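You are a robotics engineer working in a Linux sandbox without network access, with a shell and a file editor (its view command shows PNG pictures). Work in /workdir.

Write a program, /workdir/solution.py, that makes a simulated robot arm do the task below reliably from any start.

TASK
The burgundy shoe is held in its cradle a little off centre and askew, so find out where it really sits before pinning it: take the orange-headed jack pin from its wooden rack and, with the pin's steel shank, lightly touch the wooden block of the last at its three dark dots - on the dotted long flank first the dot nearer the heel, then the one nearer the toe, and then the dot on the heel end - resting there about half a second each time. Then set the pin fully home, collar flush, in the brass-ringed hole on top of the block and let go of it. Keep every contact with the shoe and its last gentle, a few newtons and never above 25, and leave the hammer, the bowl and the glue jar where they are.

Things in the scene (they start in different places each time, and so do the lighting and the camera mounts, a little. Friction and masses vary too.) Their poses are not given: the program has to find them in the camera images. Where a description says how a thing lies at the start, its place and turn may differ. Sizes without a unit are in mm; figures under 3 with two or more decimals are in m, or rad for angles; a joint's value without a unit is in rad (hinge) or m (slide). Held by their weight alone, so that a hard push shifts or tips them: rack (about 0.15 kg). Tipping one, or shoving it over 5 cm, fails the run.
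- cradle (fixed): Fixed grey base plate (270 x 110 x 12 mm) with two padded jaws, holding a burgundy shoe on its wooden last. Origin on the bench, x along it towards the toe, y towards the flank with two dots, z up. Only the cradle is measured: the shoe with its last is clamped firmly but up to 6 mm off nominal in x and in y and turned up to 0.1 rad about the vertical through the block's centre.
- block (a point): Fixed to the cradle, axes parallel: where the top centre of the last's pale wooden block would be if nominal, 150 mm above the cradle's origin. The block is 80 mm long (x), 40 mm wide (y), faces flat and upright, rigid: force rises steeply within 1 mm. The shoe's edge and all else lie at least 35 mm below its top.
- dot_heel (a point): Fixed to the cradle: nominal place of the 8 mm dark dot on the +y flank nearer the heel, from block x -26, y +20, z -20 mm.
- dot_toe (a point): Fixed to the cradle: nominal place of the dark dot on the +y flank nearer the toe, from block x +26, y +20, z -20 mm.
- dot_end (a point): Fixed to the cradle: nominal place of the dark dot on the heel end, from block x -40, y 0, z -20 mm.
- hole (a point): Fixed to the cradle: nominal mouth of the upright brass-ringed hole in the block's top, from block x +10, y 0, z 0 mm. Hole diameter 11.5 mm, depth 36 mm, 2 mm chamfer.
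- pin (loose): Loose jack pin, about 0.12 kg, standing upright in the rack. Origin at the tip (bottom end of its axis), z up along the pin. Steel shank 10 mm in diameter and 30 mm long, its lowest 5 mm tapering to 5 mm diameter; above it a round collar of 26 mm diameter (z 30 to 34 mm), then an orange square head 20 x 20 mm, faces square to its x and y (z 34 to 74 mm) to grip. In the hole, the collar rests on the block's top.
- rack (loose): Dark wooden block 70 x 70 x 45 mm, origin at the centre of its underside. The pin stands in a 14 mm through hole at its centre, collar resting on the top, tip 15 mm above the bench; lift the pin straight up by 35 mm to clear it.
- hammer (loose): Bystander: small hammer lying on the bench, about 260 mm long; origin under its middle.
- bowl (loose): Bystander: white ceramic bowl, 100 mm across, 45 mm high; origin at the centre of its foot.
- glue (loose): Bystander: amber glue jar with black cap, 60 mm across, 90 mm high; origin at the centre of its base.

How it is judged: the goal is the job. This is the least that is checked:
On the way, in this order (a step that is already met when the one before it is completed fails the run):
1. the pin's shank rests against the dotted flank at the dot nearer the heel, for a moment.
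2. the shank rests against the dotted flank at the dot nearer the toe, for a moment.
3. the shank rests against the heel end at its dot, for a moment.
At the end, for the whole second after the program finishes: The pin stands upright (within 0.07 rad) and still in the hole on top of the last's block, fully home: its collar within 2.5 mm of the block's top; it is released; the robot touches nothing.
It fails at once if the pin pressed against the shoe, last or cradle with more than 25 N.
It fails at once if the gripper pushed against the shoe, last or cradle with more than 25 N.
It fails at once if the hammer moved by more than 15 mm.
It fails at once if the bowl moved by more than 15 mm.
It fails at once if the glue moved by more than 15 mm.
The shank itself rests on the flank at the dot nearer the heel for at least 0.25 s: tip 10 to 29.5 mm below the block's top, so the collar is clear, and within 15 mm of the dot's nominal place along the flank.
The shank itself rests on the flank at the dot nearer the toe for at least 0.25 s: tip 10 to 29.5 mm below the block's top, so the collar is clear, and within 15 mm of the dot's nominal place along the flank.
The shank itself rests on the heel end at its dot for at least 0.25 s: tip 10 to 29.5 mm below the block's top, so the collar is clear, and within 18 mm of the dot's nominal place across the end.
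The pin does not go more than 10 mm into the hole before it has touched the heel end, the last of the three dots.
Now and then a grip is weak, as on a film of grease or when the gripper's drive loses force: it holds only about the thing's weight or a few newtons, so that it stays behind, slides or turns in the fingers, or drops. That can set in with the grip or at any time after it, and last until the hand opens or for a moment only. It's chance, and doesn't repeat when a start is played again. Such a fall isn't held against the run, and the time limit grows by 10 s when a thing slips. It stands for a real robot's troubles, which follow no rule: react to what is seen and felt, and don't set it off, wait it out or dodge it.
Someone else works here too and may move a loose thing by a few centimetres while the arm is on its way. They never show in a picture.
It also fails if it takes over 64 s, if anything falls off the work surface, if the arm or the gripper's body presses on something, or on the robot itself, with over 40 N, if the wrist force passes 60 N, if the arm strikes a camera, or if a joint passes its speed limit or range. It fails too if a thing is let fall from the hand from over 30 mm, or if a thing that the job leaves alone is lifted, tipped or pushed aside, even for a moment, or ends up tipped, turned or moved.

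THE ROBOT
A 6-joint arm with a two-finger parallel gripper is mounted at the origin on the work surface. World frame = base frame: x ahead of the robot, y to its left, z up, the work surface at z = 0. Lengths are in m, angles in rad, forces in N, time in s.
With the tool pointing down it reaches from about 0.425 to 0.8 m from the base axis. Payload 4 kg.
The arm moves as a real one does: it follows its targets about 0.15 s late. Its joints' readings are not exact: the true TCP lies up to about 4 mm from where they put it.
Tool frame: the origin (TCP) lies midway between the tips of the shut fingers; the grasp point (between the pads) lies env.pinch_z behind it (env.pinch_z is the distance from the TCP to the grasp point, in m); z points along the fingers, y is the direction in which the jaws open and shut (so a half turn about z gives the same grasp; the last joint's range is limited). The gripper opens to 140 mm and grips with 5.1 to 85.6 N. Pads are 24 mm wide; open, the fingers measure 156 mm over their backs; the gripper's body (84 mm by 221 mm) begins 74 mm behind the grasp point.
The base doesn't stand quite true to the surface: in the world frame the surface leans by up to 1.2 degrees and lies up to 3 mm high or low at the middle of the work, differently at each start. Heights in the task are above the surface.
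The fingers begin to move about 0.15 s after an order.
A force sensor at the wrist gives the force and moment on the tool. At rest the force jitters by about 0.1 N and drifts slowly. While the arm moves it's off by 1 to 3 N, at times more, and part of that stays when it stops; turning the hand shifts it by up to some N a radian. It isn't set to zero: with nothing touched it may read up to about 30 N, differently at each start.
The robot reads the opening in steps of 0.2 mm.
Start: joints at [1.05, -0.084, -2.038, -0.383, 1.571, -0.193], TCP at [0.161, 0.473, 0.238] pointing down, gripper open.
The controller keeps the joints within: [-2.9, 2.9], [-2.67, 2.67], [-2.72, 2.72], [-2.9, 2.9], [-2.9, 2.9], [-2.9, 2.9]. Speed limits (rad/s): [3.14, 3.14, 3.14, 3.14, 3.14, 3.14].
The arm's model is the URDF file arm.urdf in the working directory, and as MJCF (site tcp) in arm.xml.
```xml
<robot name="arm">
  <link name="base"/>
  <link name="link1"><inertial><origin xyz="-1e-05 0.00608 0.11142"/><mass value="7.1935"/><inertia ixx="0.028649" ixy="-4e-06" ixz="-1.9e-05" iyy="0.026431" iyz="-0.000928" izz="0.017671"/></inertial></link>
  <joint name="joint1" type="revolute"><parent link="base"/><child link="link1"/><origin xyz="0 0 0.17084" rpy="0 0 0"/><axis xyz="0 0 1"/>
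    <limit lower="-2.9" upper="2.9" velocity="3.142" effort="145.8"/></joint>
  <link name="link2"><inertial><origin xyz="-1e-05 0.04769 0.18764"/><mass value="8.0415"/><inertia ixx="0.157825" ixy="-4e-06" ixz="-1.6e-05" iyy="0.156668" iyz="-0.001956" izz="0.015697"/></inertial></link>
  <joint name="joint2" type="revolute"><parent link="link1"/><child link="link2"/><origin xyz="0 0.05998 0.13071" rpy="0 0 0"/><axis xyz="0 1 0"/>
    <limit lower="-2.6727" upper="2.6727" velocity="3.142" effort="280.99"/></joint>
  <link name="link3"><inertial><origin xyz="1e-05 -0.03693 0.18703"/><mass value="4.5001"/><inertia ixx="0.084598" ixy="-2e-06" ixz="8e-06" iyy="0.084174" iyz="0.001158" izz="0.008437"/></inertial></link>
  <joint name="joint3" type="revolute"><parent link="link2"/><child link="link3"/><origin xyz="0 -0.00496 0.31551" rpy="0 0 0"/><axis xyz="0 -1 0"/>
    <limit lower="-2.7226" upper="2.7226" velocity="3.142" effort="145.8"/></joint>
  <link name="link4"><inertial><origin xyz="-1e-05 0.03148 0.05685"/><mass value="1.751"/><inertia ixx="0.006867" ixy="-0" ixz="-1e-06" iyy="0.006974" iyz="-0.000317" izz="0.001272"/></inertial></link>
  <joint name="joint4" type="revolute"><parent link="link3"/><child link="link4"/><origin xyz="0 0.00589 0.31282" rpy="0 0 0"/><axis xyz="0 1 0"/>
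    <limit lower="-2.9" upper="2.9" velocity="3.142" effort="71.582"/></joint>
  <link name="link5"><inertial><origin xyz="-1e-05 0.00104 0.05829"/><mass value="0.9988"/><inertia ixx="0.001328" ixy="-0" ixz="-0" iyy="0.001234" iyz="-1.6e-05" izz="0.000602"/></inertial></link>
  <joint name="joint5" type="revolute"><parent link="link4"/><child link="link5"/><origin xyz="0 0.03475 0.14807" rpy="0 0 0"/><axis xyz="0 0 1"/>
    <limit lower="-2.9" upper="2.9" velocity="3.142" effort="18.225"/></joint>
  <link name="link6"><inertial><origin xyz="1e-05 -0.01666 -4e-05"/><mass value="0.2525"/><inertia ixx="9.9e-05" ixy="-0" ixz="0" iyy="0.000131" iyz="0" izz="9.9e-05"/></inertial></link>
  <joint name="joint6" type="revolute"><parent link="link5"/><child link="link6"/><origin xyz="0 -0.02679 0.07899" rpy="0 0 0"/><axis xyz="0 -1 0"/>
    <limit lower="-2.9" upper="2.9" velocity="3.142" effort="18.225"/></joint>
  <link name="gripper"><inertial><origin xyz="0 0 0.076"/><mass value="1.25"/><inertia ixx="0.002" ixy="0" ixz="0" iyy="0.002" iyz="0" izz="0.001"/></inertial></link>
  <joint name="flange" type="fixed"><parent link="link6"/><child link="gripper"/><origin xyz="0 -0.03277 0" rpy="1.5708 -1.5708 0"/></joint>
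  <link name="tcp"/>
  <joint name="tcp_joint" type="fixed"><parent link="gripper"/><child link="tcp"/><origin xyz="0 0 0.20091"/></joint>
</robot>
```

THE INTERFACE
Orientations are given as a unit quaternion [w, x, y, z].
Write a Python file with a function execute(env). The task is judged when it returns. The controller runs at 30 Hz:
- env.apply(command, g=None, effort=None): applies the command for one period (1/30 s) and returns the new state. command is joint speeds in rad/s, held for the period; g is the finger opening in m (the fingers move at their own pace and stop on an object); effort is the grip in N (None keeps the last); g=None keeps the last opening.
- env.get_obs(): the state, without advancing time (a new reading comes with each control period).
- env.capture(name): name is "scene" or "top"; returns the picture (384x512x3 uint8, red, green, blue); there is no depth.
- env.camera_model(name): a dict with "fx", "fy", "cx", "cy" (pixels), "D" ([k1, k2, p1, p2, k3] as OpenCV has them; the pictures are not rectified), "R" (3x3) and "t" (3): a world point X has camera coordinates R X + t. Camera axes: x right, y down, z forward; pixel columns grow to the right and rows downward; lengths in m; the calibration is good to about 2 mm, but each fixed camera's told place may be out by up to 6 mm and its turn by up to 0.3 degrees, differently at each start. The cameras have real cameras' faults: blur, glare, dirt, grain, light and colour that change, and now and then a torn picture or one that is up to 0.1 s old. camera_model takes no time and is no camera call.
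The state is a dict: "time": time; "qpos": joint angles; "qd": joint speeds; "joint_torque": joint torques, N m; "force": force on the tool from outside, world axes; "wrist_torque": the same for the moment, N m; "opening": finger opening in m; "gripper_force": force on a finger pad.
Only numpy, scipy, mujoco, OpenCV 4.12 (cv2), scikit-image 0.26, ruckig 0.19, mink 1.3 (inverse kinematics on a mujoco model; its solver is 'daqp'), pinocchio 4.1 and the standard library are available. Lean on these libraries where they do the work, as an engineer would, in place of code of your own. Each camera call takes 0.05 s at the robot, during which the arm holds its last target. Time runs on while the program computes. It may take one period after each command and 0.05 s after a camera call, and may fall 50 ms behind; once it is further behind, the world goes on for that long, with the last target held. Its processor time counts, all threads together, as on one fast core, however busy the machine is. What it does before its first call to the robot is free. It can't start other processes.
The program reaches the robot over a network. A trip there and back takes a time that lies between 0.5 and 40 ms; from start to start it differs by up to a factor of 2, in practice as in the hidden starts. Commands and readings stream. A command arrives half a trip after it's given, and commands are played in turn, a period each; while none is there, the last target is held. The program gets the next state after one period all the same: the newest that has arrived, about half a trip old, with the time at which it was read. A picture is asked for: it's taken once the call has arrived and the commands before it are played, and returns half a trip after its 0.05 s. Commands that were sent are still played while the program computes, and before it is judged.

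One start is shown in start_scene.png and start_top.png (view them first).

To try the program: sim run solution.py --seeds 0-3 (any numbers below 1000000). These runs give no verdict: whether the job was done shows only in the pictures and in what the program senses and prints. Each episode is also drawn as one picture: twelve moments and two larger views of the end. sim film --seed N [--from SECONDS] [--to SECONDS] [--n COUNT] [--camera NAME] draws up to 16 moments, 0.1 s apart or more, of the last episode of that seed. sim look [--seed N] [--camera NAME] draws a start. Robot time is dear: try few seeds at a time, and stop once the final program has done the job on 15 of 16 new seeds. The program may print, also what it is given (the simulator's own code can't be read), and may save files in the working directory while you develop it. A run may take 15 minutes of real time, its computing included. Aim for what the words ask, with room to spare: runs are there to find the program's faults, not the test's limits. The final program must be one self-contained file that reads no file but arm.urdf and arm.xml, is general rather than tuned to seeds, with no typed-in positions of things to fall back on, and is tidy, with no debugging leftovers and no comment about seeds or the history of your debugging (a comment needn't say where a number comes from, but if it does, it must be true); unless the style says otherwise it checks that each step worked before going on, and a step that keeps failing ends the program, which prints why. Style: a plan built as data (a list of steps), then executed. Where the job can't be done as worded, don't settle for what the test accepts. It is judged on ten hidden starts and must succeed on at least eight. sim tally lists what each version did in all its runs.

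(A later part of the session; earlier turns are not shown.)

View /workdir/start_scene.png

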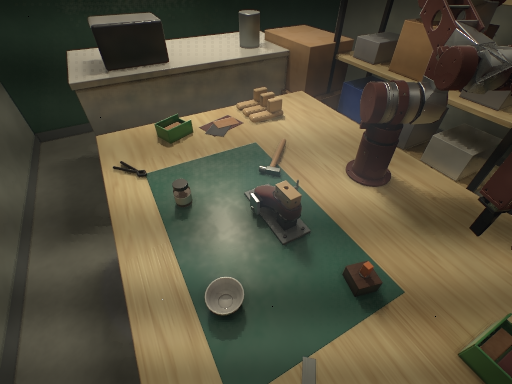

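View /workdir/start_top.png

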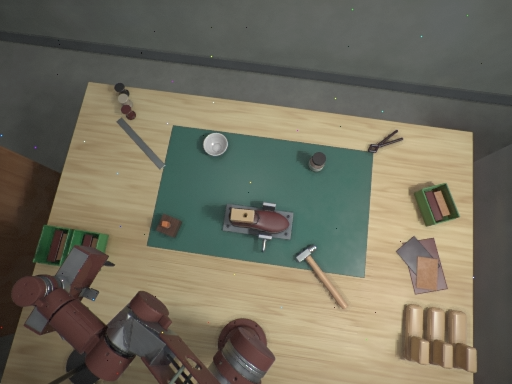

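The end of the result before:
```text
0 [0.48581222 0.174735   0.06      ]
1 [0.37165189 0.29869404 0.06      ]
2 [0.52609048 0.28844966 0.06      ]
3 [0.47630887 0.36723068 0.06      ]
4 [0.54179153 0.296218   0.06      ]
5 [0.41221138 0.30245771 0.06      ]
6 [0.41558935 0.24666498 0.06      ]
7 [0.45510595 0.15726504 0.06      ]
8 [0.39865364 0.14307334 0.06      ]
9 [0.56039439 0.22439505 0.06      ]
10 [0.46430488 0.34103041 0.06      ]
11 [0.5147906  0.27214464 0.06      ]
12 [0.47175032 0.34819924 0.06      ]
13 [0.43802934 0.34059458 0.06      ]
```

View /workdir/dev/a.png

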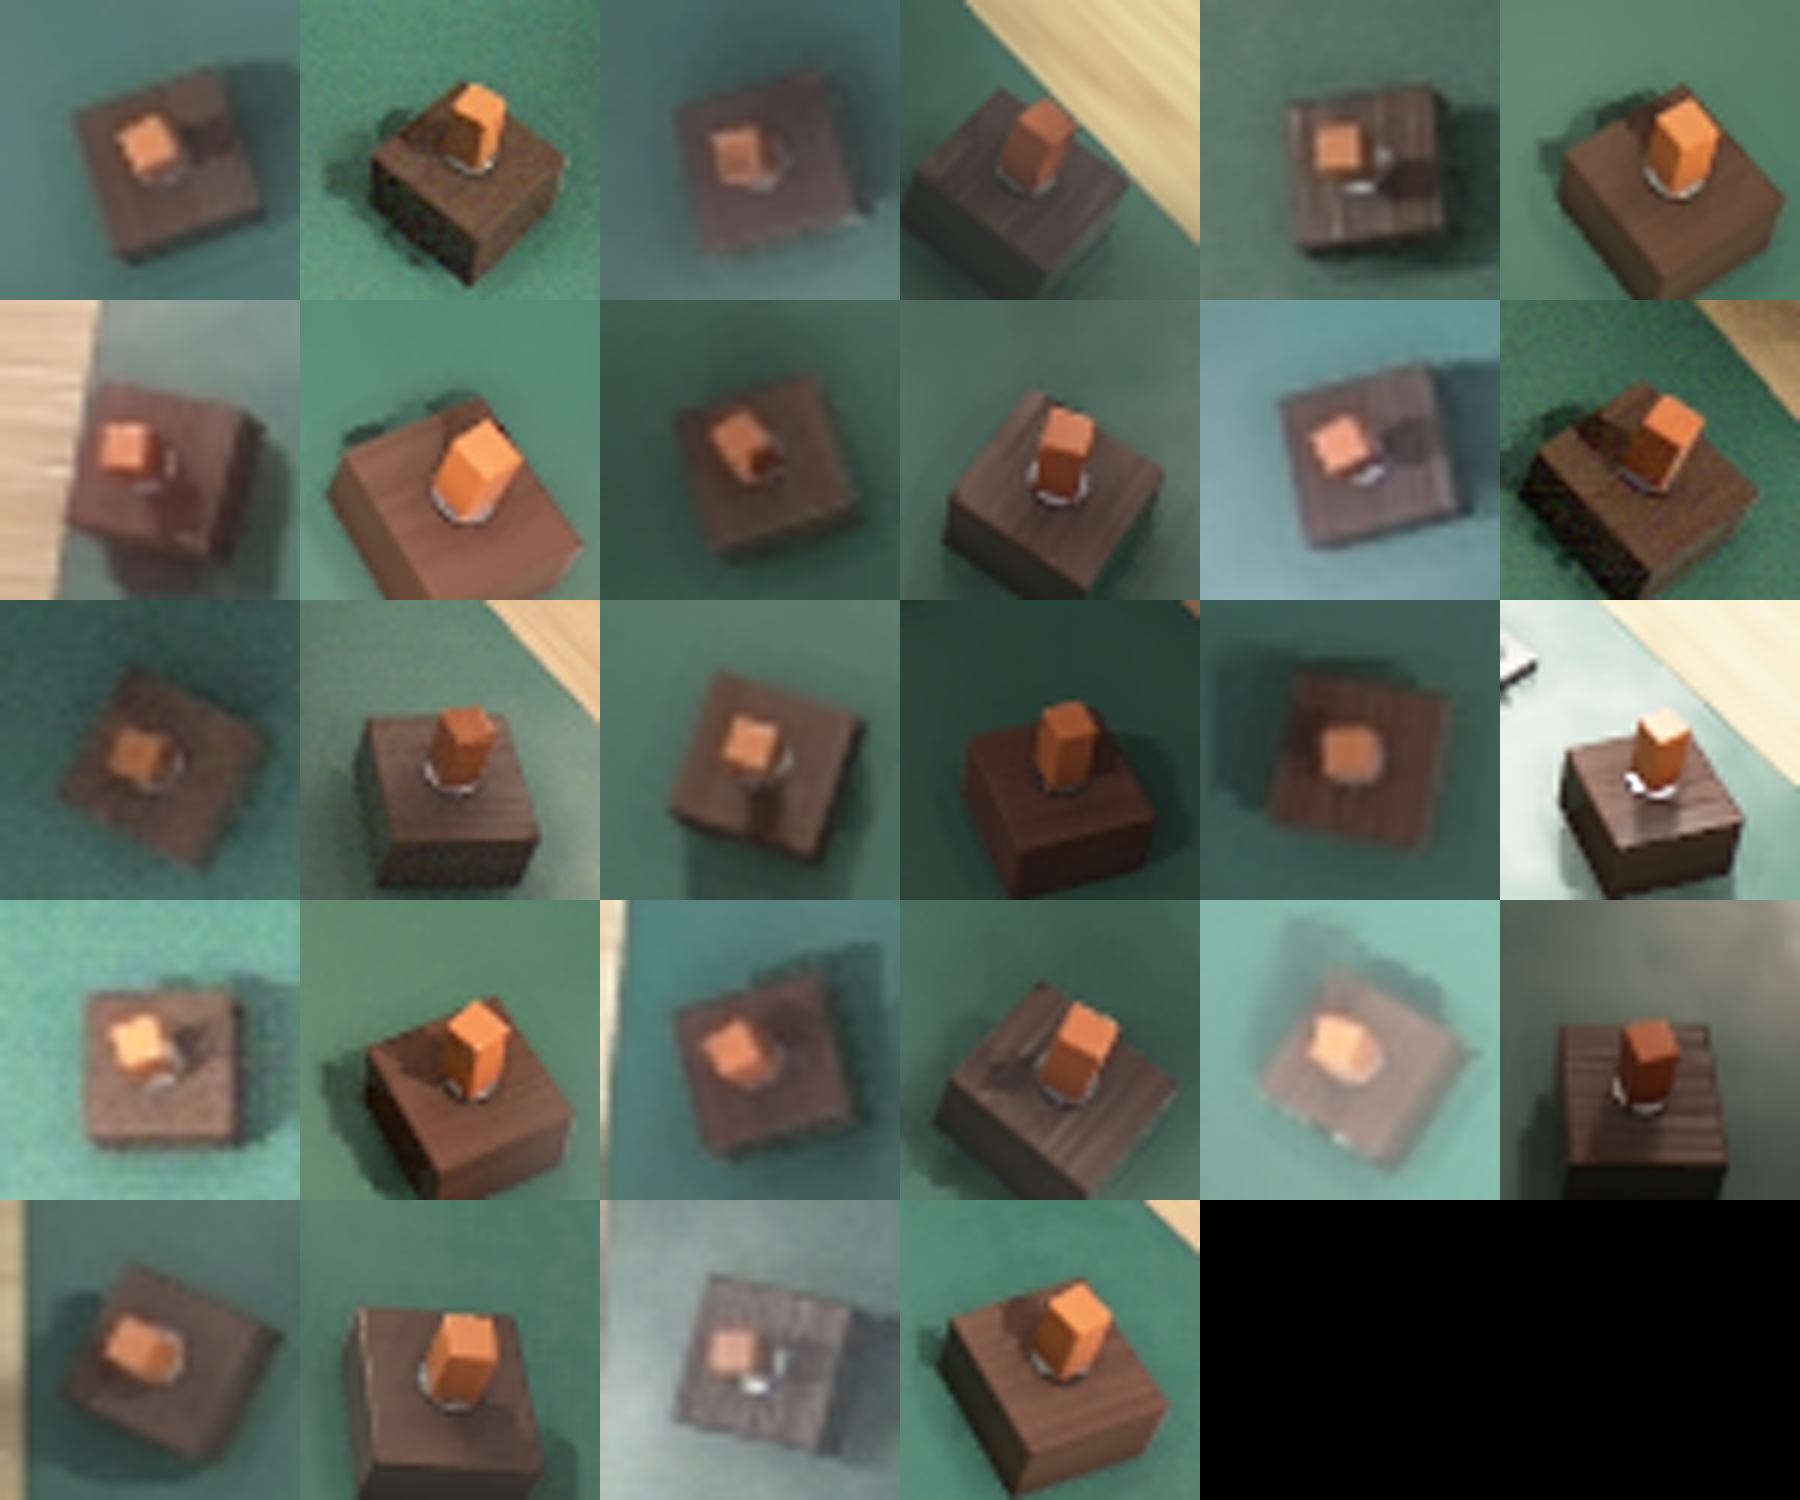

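```bash
cd /workdir; cat > dev/vis.py <<'E'
import cv2, numpy as np
from scipy.optimize import least_squares
from scipy.spatial.transform import Rotation

BLOCK_TOP, HOLE_X = 0.150, 0.010
PIN_TIP_IN_RACK, PIN_LENGTH = 0.015, 0.074

def rot_z(a):
    return Rotation.from_rotvec([0, 0, a]).as_matrix()

class Camera:
    def __init__(self, m):
        self.R, self.t = np.array(m["R"]), np.array(m["t"])
        self.f, self.c = np.array([m["fx"], m["fy"]]), np.array([m["cx"], m["cy"]])
        self.D = np.array(m["D"])
        self.centre = -self.R.T @ self.t
    def project(self, X):
        p = np.asarray(X) @ self.R.T + self.t
        x, y = p[..., 0] / p[..., 2], p[..., 1] / p[..., 2]
        k1, k2, p1, p2, k3 = self.D
        r = x * x + y * y
        s = 1 + r * (k1 + r * (k2 + r * k3))
        return np.stack([x * s + 2 * p1 * x * y + p2 * (r + 2 * x * x), y * s + p1 * (r + 2 * y * y) + 2 * p2 * x * y], -1) * self.f + self.c

CELL = 0.003
GRID = np.stack(np.meshgrid(np.arange(0.2, 0.9, CELL), np.arange(-0.55, 0.55, CELL), indexing="ij"), -1)

def plan_view(cam, img, z):
    uv = cam.project(np.dstack([GRID, np.full(GRID.shape[:2], z)])).astype(np.float32)
    return cv2.remap(img, uv[..., 0], uv[..., 1], cv2.INTER_LINEAR, borderMode=cv2.BORDER_REPLICATE)

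def blur(a, s): return cv2.GaussianBlur(a, (0, 0), s)

def standout(a, inner, ring, n=8):
    """how far a stands above nearly all of the points on a ring round it"""
    a = blur(a, inner / CELL)
    around = [np.roll(a, tuple(np.round(p / CELL).astype(int)), (0, 1)) for p in ring]
    return a, np.sort(around, 0)

def circle(r, n): 
    a=np.arange(n)*2*np.pi/n
    return r*np.stack([np.cos(a),np.sin(a)],1)

def spot_pin(cams, imgs):
    score = 1
    for n in cams:
        v = plan_view(cams[n], imgs[n], 0.078)
        a, around = standout(v[..., 0] - 0.5 * (v[..., 1] + v[..., 2]), 0.004, circle(0.03, 12))
        s = np.maximum(a - around[-3], 0)
        score = score * cv2.dilate(s, np.ones((5, 5)))
    score = blur(score, 1.5)
    i = np.unravel_index(score.argmax(), score.shape)
    s2=score.copy(); s2[max(0,i[0]-15):i[0]+15,max(0,i[1]-15):i[1]+15]=0
    return GRID[i], score[i]**.5, s2.max()**.5

def spot_block(cams, imgs):
    views = {n: plan_view(cams[n], imgs[n], BLOCK_TOP) for n in cams}
    pale = {n: blur(np.minimum(v[..., 0], v[..., 1]*1.0) *0.5 + (v[...,0]+v[...,1])*.5 - v[..., 2], 1) for n, v in views.items()}
    a = pale['top']
    best = []
    sh=lambda a,p: np.roll(a, tuple(-np.round(p / CELL).astype(int)), (0, 1))
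    sc = cv2.dilate(pale['scene'],np.ones((5,5)))
    for yaw in np.arange(0, np.pi, np.pi / 18):
        R = rot_z(yaw)[:2, :2]
        ins=[R @ [x, y] for x in (-.028,-0.008, .028) for y in (-.01, .01)]
        inside = np.min([sh(a, p) for p in ins], 0)
        outside = np.max([sh(a, R @ p) for p in [(-.055,0),(.055,0),(-.02,.036),(.02,.036),(-.02,-.036),(.02,-.036)]], 0)
        s = np.maximum(inside - outside,0)*np.min([sh(sc,p) for p in ins],0)
        best.append(s)
    best=np.array(best)
    k, *i = np.unravel_index(best.argmax(), best.shape); i=tuple(i)
    s2=best.max(0); s2[max(0,i[0]-15):i[0]+15,max(0,i[1]-15):i[1]+15]=0
    return GRID[i], k*np.pi/18, best.max()**.5, s2.max()**.5

if __name__=='__main__':
    import pickle,time
    for s in range(14):
        d=pickle.load(open(f'dev/s{s}.pkl','rb'))
        cams={n:Camera(m) for n,m in d['cam'].items()}
        imgs={n:np.median(d['img'][n][:3],0).astype(np.float32) for n in cams}
        t=time.process_time(); p=spot_pin(cams,imgs); t1=time.process_time(); b=spot_block(cams,imgs)
        print(s,p[0].round(3),np.round(p[1:]),b[0].round(3),np.round(b[1:],2),round(t1-t,3),round(time.process_time()-t1,3))
E
python dev/vis.py
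```

```text
0 [0.479 0.173] [61. 13.] [ 0.512 -0.163] [  1.22 117.63  30.63] 0.269 0.079
1 [0.383 0.299] [36. 11.] [0.425 0.071] [  1.92 105.34  40.41] 0.171 0.168
2 [0.524 0.296] [67. 44.] [ 0.596 -0.019] [  1.4  110.64  31.68] 0.054 0.074
3 [0.479 0.377] [61. 23.] [0.515 0.029] [  1.57 110.15  27.03] 0.041 0.077
4 [0.542 0.299] [58. 13.] [ 0.665 -0.013] [  1.4  104.72  22.06] 0.032 0.062
5 [0.41  0.302] [74. 19.] [0.536 0.086] [  1.57 119.83  35.71] 0.04 0.07
6 [0.413 0.248] [54. 15.] [ 0.482 -0.088] [  1.4  117.42  42.48] 0.117 0.072
7 [0.455 0.158] [55. 11.] [ 0.473 -0.097] [ 1.4  85.56 24.87] 0.037 0.075
8 [0.404 0.152] [50. 10.] [ 0.437 -0.064] [  1.75 103.63  47.96] 0.033 0.064
9 [0.554 0.23 ] [57. 17.] [ 0.596 -0.07 ] [  1.75 136.27  36.48] 0.042 0.075
10 [0.461 0.344] [81. 23.] [0.5   0.008] [  1.57 123.94  27.32] 0.036 0.068
11 [0.521 0.275] [57. 15.] [ 0.584 -0.073] [ 1.92 93.53 40.66] 0.033 0.065
12 [0.473 0.353] [74. 24.] [0.53  0.101] [  1.57 108.43  35.49] 0.035 0.066
13 [0.434 0.344] [55. 11.] [0.581 0.077] [  1.57 111.09  27.43] 0.036 0.062
```

```bash
cd /workdir; python - <<'E'
s=open('dev/vis.py').read()
s=s.replace("v[..., 0] - 0.5 * (v[..., 1] + v[..., 2])","v[..., 0] - v[..., 1]")
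s=s[:s.index("if __name__")]
s+='''
def prism(outline, z0, z1, top, side):
    """faces (corners, outward normal, shade) of an upright convex prism; side None gives each side its own shade"""
    lo = np.c_[outline, np.full(len(outline), z0)]
    hi = np.c_[outline, np.full(len(outline), z1)]
    faces = []
    for i in range(len(outline)):
        j = (i + 1) % len(outline)
        e = lo[j] - lo[i]
        faces.append((np.array([lo[i], lo[j], hi[j], hi[i]]), np.array([e[1], -e[0], 0]), side[i % len(side)]))
    return faces + [(hi, np.array([0, 0, 1.0]), top)]

def box(a, b): return np.array([[-a, -b], [a, -b], [a, b], [-a, b]]) / 2

def disc(centre, u, v, r, shade):
    return (np.add(centre, circle(r, 10) @ np.array([u, v])), np.cross(u, v), shade)

X,Y,Z=np.eye(3)
PIN = prism(circle(0.013, 10), 0.030, 0.034, 1, [1]) + prism(box(0.02, 0.02), 0.034, 0.074, 2, [3, 4, 5, 6])
RACK = prism(box(0.07, 0.07), -0.015, 0.030, 7, [8, 9, 10, 11])
BLOCK = prism(box(0.08, 0.04), -0.035, 0, 1, [2, 3, 4, 5]) + [
    disc([0.01, 0, 0], X, Y, 0.009, 6), disc([0.01, 0, 0], X, Y, 0.006, 7), disc([-0.026, 0.02, -0.02], Z, X, 0.004, 8), disc([0.026, 0.02, -0.02], Z, X, 0.004, 8), disc([-0.04, 0, -0.02], Z, Y, 0.004, 8)]
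OPP = np.array([[0.2, 0.2, 0.2], [0.7, -0.7, 0], [0.35, 0.35, -0.7]], np.float32)
SS = 6

class Patch:
    def __init__(self, cam, img, parts, margin=4):
        self.cam = cam
        uv = cam.project(np.vstack([f[0] @ R.T + p for faces, R, p in parts for f in faces]))
        self.lo = np.maximum(np.floor(uv.min(0)).astype(int) - margin, 0)
        hi = np.minimum(np.ceil(uv.max(0)).astype(int) + margin + 1, img.shape[1::-1])
        self.raw=img[self.lo[1]:hi[1], self.lo[0]:hi[0]]
        self.img = self.raw @ OPP.T
        h, w = self.shape = self.img.shape[:2]
        self.cell = (np.arange(h * SS)[:, None] // SS * w + np.arange(w * SS) // SS).ravel()
        self.K = 1 + max(f[2] for faces, _, _ in parts for f in faces)
        self.rebase(parts)
    def rebase(self,parts):
        free = self.cover(parts)[..., 0]
        out = (free > 0.97).astype(np.float32)
        self.back = (blur(self.img * out[..., None], 1.5) + 1e-4*blur(self.img * out[..., None], 6)) / (blur(out, 1.5) + 1e-4*blur(out,6)+1e-12)[..., None]
        self.near = cv2.dilate(1 - out, np.ones((3, 3))) > 0
    def cover(self, parts):
        h, w = self.shape
        label = np.zeros((h * SS, w * SS), np.uint8)
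        for faces, R, p in parts:
            eye = (self.cam.centre - p) @ R
            seen = [f for f in faces if (eye - f[0][0]) @ f[1] > 0]
            uv = self.cam.project(np.vstack([f[0] for f in seen]) @ R.T + p)
            uv = np.round((((uv - self.lo + 0.5) * SS) - 0.5) * 16).astype(np.int32)
            i = 0
            for corners, _, shade in seen:
                cv2.fillConvexPoly(label, uv[i:i + len(corners)], shade, shift=4)
                i += len(corners)
        n = np.bincount(self.cell * self.K + label.ravel(), minlength=h * w * self.K)
        return blur((n / SS ** 2).astype(np.float32).reshape(h, w, self.K), 0.6)
    def misfit(self, parts):
        c = self.cover(parts)[self.near]
        y = self.img[self.near] - c[:, :1] * self.back[self.near]
        A = c[:, 1:].astype(float)
        mean = y.sum(0)/A.sum()
        self.colours = np.linalg.solve(A.T @ A + 0.05 * np.eye(self.K - 1), A.T @ y + 0.05*mean)
        return (y - A @ self.colours).ravel()
    def show(self,parts):
        r=self.misfit(parts).reshape(-1,3); m=self.img.copy(); m[self.near]-=r
        return np.hstack([self.raw,m@np.linalg.inv(OPP).T])

def refine(patches, pose, x, steps, rounds=2):
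    """pose(x, name)->parts"""
    x = np.array(x, float); steps=np.array(steps)
    def res(u): return np.concatenate([p.misfit(pose(u*steps, n)) for n, p in patches.items()])
    def jac(u): return np.stack([(res(u + e) - res(u - e)) / 2 for e in np.eye(len(u))], 1)
    u=x/steps
    for _ in range(rounds):
        for n, p in patches.items(): p.rebase(pose(u*steps, n))
        for it in range(4):
            r=res(u); J=jac(u)
            w=1/np.sqrt(1+(r/(3*np.median(abs(r))+1))**2)
            du=np.linalg.lstsq(J*np.sqrt(w)[:,None],-r*np.sqrt(w),rcond=None)[0]
            u=u+np.clip(du*1.3,-4,4)
            if abs(du).max()<.08: break
    return u*steps, np.sqrt(np.mean(res(u)**2))

if __name__=='__main__':
    import pickle,time
    T=[]
    for s in range(14):
        d=pickle.load(open(f'dev/s{s}.pkl','rb'))
        cams={n:Camera(m) for n,m in d['cam'].items()}
        imgs={n:np.median(d['img'][n][:3],0).astype(np.float32) for n in cams}
        p=spot_pin(cams,imgs); b=spot_block(cams,imgs)
        t=time.process_time()
        out=[]
        for n in cams:
            pose=lambda x,n:[(BLOCK,rot_z(x[2]),np.array([x[0],x[1],.15]))]
            r=[]
            for yaw in (b[1],b[1]-np.pi):
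                P={n:Patch(cams[n],imgs[n],pose([*b[0],yaw],n),6)}
                r.append((*refine(P,pose,[*b[0],yaw],[.001,.001,.03]),P))
            x,c,P=min(r,key=lambda a:a[1]); out+=[x.round(4),np.round([a[1] for a in r],1)]
            T.append(P[n].show(pose(x,n)))
        t1=time.process_time()
        print(s,'B',*out,round(t1-t,2));out=[]
        for n in cams:
            pose=lambda x,n:[(RACK,rot_z(x[3]),np.array([x[0],x[1],.015])),(PIN,rot_z(x[2]),np.array([x[0],x[1],.015]))]
            r=[]
            for yaw in (-.5,0,.5):
                P={n:Patch(cams[n],imgs[n],pose([*p[0],yaw,yaw],n),6)}
                r.append((*refine(P,pose,[*p[0],yaw,yaw],[.001,.001,.1,.04]),P))
            x,c,P=min(r,key=lambda a:a[1]); out+=[x.round(4),np.round([a[1] for a in r],1)]
            T.append(P[n].show(pose(x,n)))
        print('   P',*out,round(time.process_time()-t1,2),np.round(p[1:]))
    T=[cv2.resize(np.clip(t,0,255).astype(np.uint8)[...,::-1],(250,130),interpolation=cv2.INTER_CUBIC) for t in T]
    cv2.imwrite('dev/a.png',np.vstack([np.hstack(T[i*8:i*8+8]) for i in range(7)]))
'''
open('dev/vis.py','w').write(s)
E
OMP_NUM_THREADS=1 python dev/vis.py
```

View /workdir/dev/a.png

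```text
0 B [ 0.5158 -0.1583 -1.8011] [5.7 3.9] [ 0.5042 -0.1632 -1.7828] [8.  6.5] 0.19
   P [0.487  0.1764 0.4741 0.3096] [6.  2.7 2.7] [0.473  0.1691 0.4389 0.3231] [10.1  5.7  5.6] 0.54 [46. 10.]
1 B [ 0.4261  0.0643 -1.285 ] [7.  4.7] [0.4329 0.0675 1.8604] [7.2 7.3] 0.22
   P [0.3738 0.3016 0.2008 0.2678] [4.5 2.6 2.6] [0.3803 0.2942 0.1511 0.2664] [4.9 4.1 4.3] 0.58 [34. 11.]
2 B [ 0.5981 -0.0203 -1.851 ] [5.1 3.8] [ 0.5914 -0.0102 -1.8404] [6.6 5.2] 0.17
   P [0.527  0.2917 0.0323 0.0488] [4.3 4.1 4. ] [0.5176 0.2933 0.0011 0.0649] [5.  3.9 4.1] 0.57 [50. 36.]
3 B [ 0.5144  0.0352 -1.5313] [7.1 4.4] [ 0.5164  0.0433 -1.5465] [7.2 5.6] 0.18
   P [ 0.4774  0.374   0.0406 -0.1058] [4.1 4.1 6.6] [ 0.479   0.3795  0.1474 -0.11  ] [4.4 4.1 8.1] 0.57 [48. 23.]
4 B [ 0.6648 -0.0158 -1.7209] [6.5 4.6] [ 0.6671 -0.0168 -1.7128] [6.6 4.5] 0.14
   P [ 0.5437  0.2995 -0.6082  0.3864] [3.5 2.3 2.4] [0.5431 0.3017 0.7169 0.4057] [4.7 3.1 3.1] 0.47 [48. 17.]
5 B [ 0.537   0.0802 -1.7139] [7.7 5.6] [ 0.5391  0.0786 -1.6871] [7.6 6.1] 0.18
   P [0.4143 0.3043 0.4215 0.1489] [5.7 3.6 3.6] [0.4115 0.3008 0.4217 0.1623] [7.5 5.  5. ] 0.44 [61. 14.]
6 B [ 0.4831 -0.0833 -1.6058] [7.  5.2] [ 0.486  -0.0849 -1.5896] [7.4 5.1] 0.15
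   P [ 0.4145  0.2495 -0.2114 -0.4502] [3.  3.  3.8] [ 0.4174  0.2496 -0.2498 -0.4535] [4.5 4.5 6.4] 0.48 [44. 12.]
7 B [ 0.4742 -0.1024 -1.8026] [5.7 3.5] [ 0.4723 -0.0977 -1.8156] [4.1 3.3] 0.11
   P [ 0.4564  0.1583 -0.1989 -0.192 ] [3.2 3.2 6.3] [ 0.4522  0.1599 -0.2125 -0.1932] [2.1 2.1 3.6] 0.42 [42.  8.]
8 B [ 0.4378 -0.0674 -1.4333] [6.2 3.7] [ 0.441  -0.0642 -1.4563] [8.7 6.2] 0.12
   P [ 0.4     0.1455 -0.0492 -0.2693] [2.6 2.5 5.2] [ 0.4031  0.1481 -0.1486 -0.2784] [ 7.   7.  12.3] 0.4 [37. 10.]
9 B [ 0.5967 -0.0669 -1.3596] [7.7 5.3] [ 0.5877 -0.0618 -1.3667] [7.9 6.1] 0.15
   P [ 0.5631  0.2278  0.2329 -0.023 ] [5.1 5.2 5.4] [ 0.5552  0.2315  0.2492 -0.0104] [5.1 4.9 4.9] 0.45 [39. 22.]
10 B [ 0.5041  0.0148 -1.7033] [7.7 5.9] [ 0.5028  0.0178 -1.7047] [7.1 4.9] 0.15
   P [0.464  0.3445 0.5386 0.3197] [5.6 2.6 2.6] [0.4609 0.3464 0.5272 0.3258] [6.2 3.1 3. ] 0.42 [65. 17.]
11 B [ 0.5863 -0.0713 -1.3389] [6.  4.3] [ 0.5924 -0.0699 -1.3399] [4.7 2.8] 0.12
   P [ 0.5166  0.2742 -0.2174 -0.4724] [3.1 3.1 3.6] [ 0.525   0.2762 -0.2657 -0.4764] [3.9 3.9 5.6] 0.38 [45. 18.]
12 B [ 0.5304  0.0958 -1.6983] [7.2 5.6] [ 0.5309  0.096  -1.6993] [7.1 5.5] 0.14
   P [ 0.473   0.3524 -0.5402 -0.4941] [2.9 2.9 3.2] [ 0.4769  0.3539 -0.6078 -0.5072] [3.6 3.7 5.1] 0.45 [58. 21.]
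13 B [ 0.5814  0.0714 -1.6669] [5.8 4.2] [ 0.5724  0.0692 -1.6676] [7.8 6. ] 0.17
   P [ 0.4384  0.3424 -0.0282 -0.209 ] [3.7 3.5 5.3] [ 0.4286  0.3377 -0.0374 -0.2128] [3.7 3.7 9.5] 0.51 [42. 12.]
```

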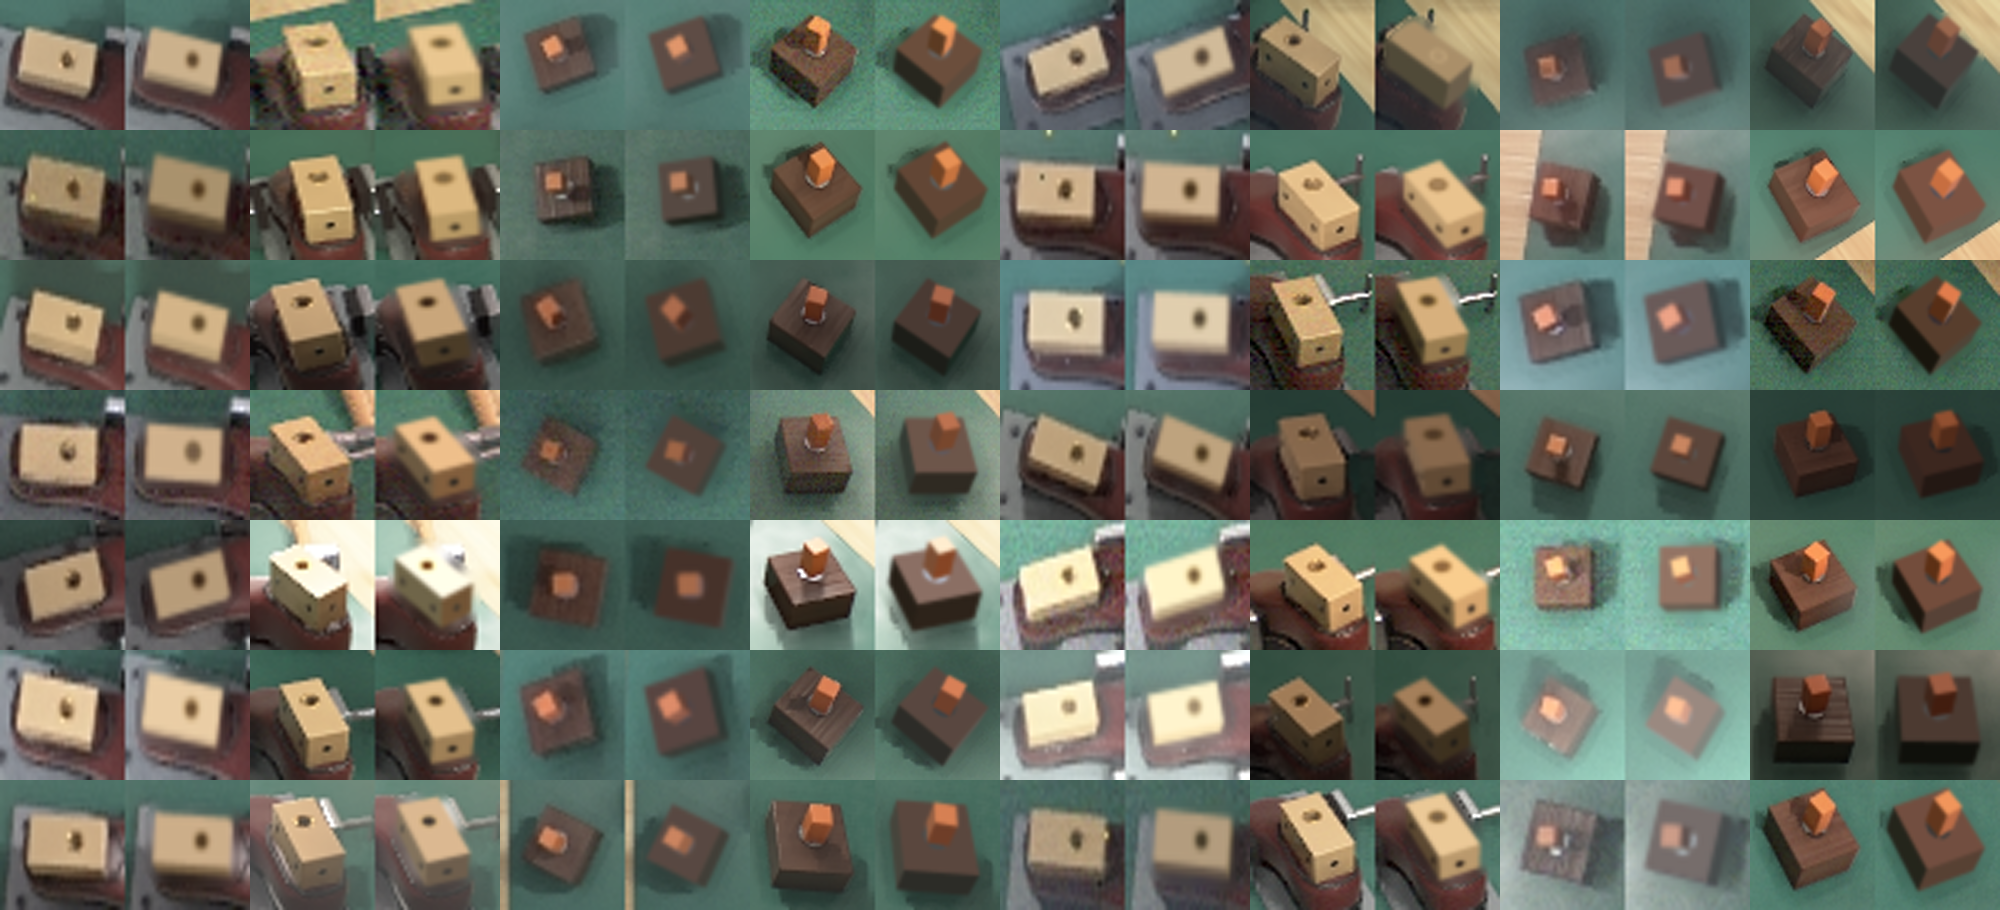

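```bash
cd /workdir; python - <<'E'
s=open('dev/vis.py').read()
s=s[:s.index("if __name__")]
s+='''
import mujoco, mink, pickle
from ruckig import Ruckig, InputParameter, Trajectory
DT=1/30
def down(yaw): return rot_z(yaw)@np.diag([1.,-1,-1])
class Arm:
    def __init__(s,env):
        s.env=env; s.model=mujoco.MjModel.from_xml_path('arm.xml'); s.data=mujoco.MjData(s.model)
        s.conf=mink.Configuration(s.model); s.task=mink.FrameTask('tcp','site',1.,.3)
        s.o=env.get_obs(); s.q=s.o['qpos'].copy(); s.p,s.R=s.fk(s.q); s.log=[]; s.tag=''; s.pics=[]
    def fk(s,q):
        s.data.qpos[:]=q; mujoco.mj_kinematics(s.model,s.data); return s.data.site_xpos[0].copy(),s.data.site_xmat[0].reshape(3,3).copy()
    def step(s,p=None,R=None,g=None,effort=None):
        if p is not None: s.p=np.array(p)
        if R is not None: s.R=R
        s.task.set_target(mink.SE3.from_rotation_and_translation(mink.SO3.from_matrix(s.R),s.p))
        s.conf.update(s.q)
        for _ in range(2): s.conf.integrate_inplace(mink.solve_ik(s.conf,[s.task],1.,'daqp',1e-8),1.)
        v=(s.conf.q-s.q)/DT; s.q=s.conf.q.copy()
        s.o=s.env.apply(v,g,effort); s.at,s.Rat=s.fk(s.o['qpos']); s.f=s.o['force']
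        s.log.append(dict(s.o,tag=s.tag,p=s.p.copy(),at=s.at,qc=s.q.copy(),g=g))
    def wait(s,t,**k):
        F=[]
        for _ in range(round(t/DT)): s.step(**k); F.append(s.f)
        return np.mean(F[-4:],0)
    def move(s,p,R=None,v=.4,a=1.,**k):
        R=s.R if R is None else R; p0,R0=s.p,s.R; w=Rotation.from_matrix(R@R0.T).as_rotvec()
        L=max(np.linalg.norm(p-p0),np.linalg.norm(w)*.25,1e-6)
        i=InputParameter(1); i.target_position=[L]; i.max_velocity=[v]; i.max_acceleration=[a]; i.max_jerk=[8.]
        T=Trajectory(1); Ruckig(1).calculate(i,T)
        for n in range(1,int(T.duration/DT)+2):
            u=T.at_time(min(n*DT,T.duration))[0][0]/L
            s.step(p0+u*(p-p0),Rotation.from_rotvec(u*w).as_matrix()@R0,**k)
    def snap(s):
        s.pics.append((s.tag,s.at,s.Rat,{n:s.env.capture(n) for n in('scene','top')}))
    def probe(s,d,v,th,L):
        f0=s.wait(.4)
        for i in range(int(L/v/DT)):
            s.step(s.p+d*v*DT)
            if -(s.f-f0)@d>th: break
        s.tag+='_hit'; s.step(s.at); s.wait(.7); return s.at
def execute(env):
    cams={n:Camera(env.camera_model(n)) for n in('top','scene')}
    imgs={n:np.median([env.capture(n) for _ in range(3)],0).astype(np.float32) for n in cams}
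    p=spot_pin(cams,imgs); b=spot_block(cams,imgs)
    B=[];Q=[]
    for n in cams:
        pose=lambda x,n:[(BLOCK,rot_z(x[2]),np.array([x[0],x[1],.15]))]
        x0=[*b[0],b[1]-np.pi]
        B.append(refine({n:Patch(cams[n],imgs[n],pose(x0,n),6)},pose,x0,[.001,.001,.03])[0])
        pose=lambda x,n:[(RACK,rot_z(x[3]),np.array([x[0],x[1],.015])),(PIN,rot_z(x[2]),np.array([x[0],x[1],.015]))]
        Q.append(min([refine({n:Patch(cams[n],imgs[n],pose([*p[0],y,y],n),6)},pose,[*p[0],y,y],[.001,.001,.1,.04]) for y in(0,.5)],key=lambda a:a[1])[0])
    B=np.mean(B,0);Q=np.mean(Q,0); print(B,Q)
    a=Arm(env); print(a.R)
    try:
        a.tag='rest';a.wait(.3)
        y0=np.arctan2(a.R[1,0],a.R[0,0]); view=np.arctan2(*(cams['scene'].centre[:2]-Q[:2])[::-1])
        yaw=view+(Q[2]-view+np.pi/4)%(np.pi/2)-np.pi/4; yaw=y0+(yaw-y0+np.pi/2)%np.pi-np.pi/2; print(y0,yaw)
        a.tag='hover';a.move(np.r_[Q[:2],.13],down(yaw),g=.06); a.wait(.4); a.snap()
        a.tag='down';a.move(np.r_[Q[:2],.06],v=.15); a.wait(.4); a.snap()
        a.tag='close'
        a.wait(.6,g=.04,effort=10)
        for g in np.arange(.04,.012,-.0005): a.step(g=g)
        a.tag='squeeze';a.wait(.6,g=0,effort=60); a.snap()
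        a.tag='lift';a.move(np.r_[Q[:2],.11],v=.1);a.wait(.4);a.snap()
        a.move(np.r_[Q[:2],.22])
        Rb=rot_z(B[2]); W=lambda x,y,z: np.r_[B[:2],.15+.045]+Rb@[x,y,z]
        a.tag='over';a.move(W(-.02,0,.025));a.wait(.3);a.snap()
        a.move(W(-.02,0,.012))
        a.tag='top';z=a.probe(-Z,.008,3,.025)[2]-.195;a.snap()
        a.tag='go';a.move(W(-.02,0,z+.01));a.move(W(-.026,.04,z+.01));a.move(W(-.026,.04,z-.022))
        a.tag='flank';a.probe(-Rb[:,1],.008,3,.03);a.snap()
        a.tag='go';a.move(a.p+Rb[:,1]*.006);a.move(a.p+Rb[:,0]*.052)
        a.tag='flank2';a.probe(-Rb[:,1],.004,3,.03);a.snap()
        a.tag='go';a.move(a.p+Rb[:,1]*.006);a.wait(.5)
    finally:
        pickle.dump(dict(log=a.log,pics=a.pics,cam={n:env.camera_model(n) for n in cams},B=B,Q=Q),open('/workdir/dev/e%d.pkl'%(Q[0]*1000),'wb'))
'''
open('dev/exp.py','w').write(s)
E
sim run dev/exp.py --seeds 0,2 || sim run dev/exp.py --seeds 0; ls dev pics
```

```text
seed 0: ran (26.55 s, 0.51 s of it while the program computed)
  peaks (forces smoothed over 0.04 s; joint_speed as a share of its limit): {'wrist_N': 4.94, 'joint_speed': 0.3}
  printed:
    [ 0.50995029 -0.1608267  -1.79149546] [0.48003231 0.17270326 0.46460437 0.32086973]
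    [[ 3.21934009e-01  9.46759082e-01 -2.39471231e-03]
     [ 9.46750889e-01 -3.21941479e-01 -4.05442913e-03]
     [-4.60952482e-03 -9.61937380e-04 -9.99988913e-01]]
    1.2430211729180825 0.46460436730632093
seed 2: ran (26.5 s, 0.63 s of it while the program computed)
  peaks (forces smoothed over 0.04 s; joint_speed as a share of its limit): {'wrist_N': 4.79, 'joint_speed': 0.24}
  printed:
    [ 0.59468158 -0.0152669  -1.8459758 ] [0.52227981 0.29253259 0.01809794 0.05609524]
    [[ 3.21977232e-01  9.46744364e-01 -2.40226653e-03]
     [ 9.46736079e-01 -3.21984757e-01 -4.07582185e-03]
     [-4.63225457e-03 -9.61990563e-04 -9.99988808e-01]]
    1.2429754827269066 0.018097944181480585
seed 0 drawn, picture: /workdir/pics/film_16_0.png
seed 2 drawn, picture: /workdir/pics/film_16_2.png
2 run
dev:
a.png
b.png
crops.py
crops2.py
e480.pkl
e522.pkl
exp.py
grab.py
out.txt
s0.pkl
s1.pkl
s10.pkl
s11.pkl
s12.pkl
s13.pkl
s2.pkl
s3.pkl
s4.pkl
s5.pkl
s6.pkl
s7.pkl
s8.pkl
s9.pkl
scene.png
top.png
vis.py

pics:
film_16_0.png
film_16_2.png
look_1.png
look_10.png
look_11.png
look_12.png
look_2.png
look_3.png
look_4.png
look_5.png
look_6.png
look_7.png
look_8.png
look_9.png
```

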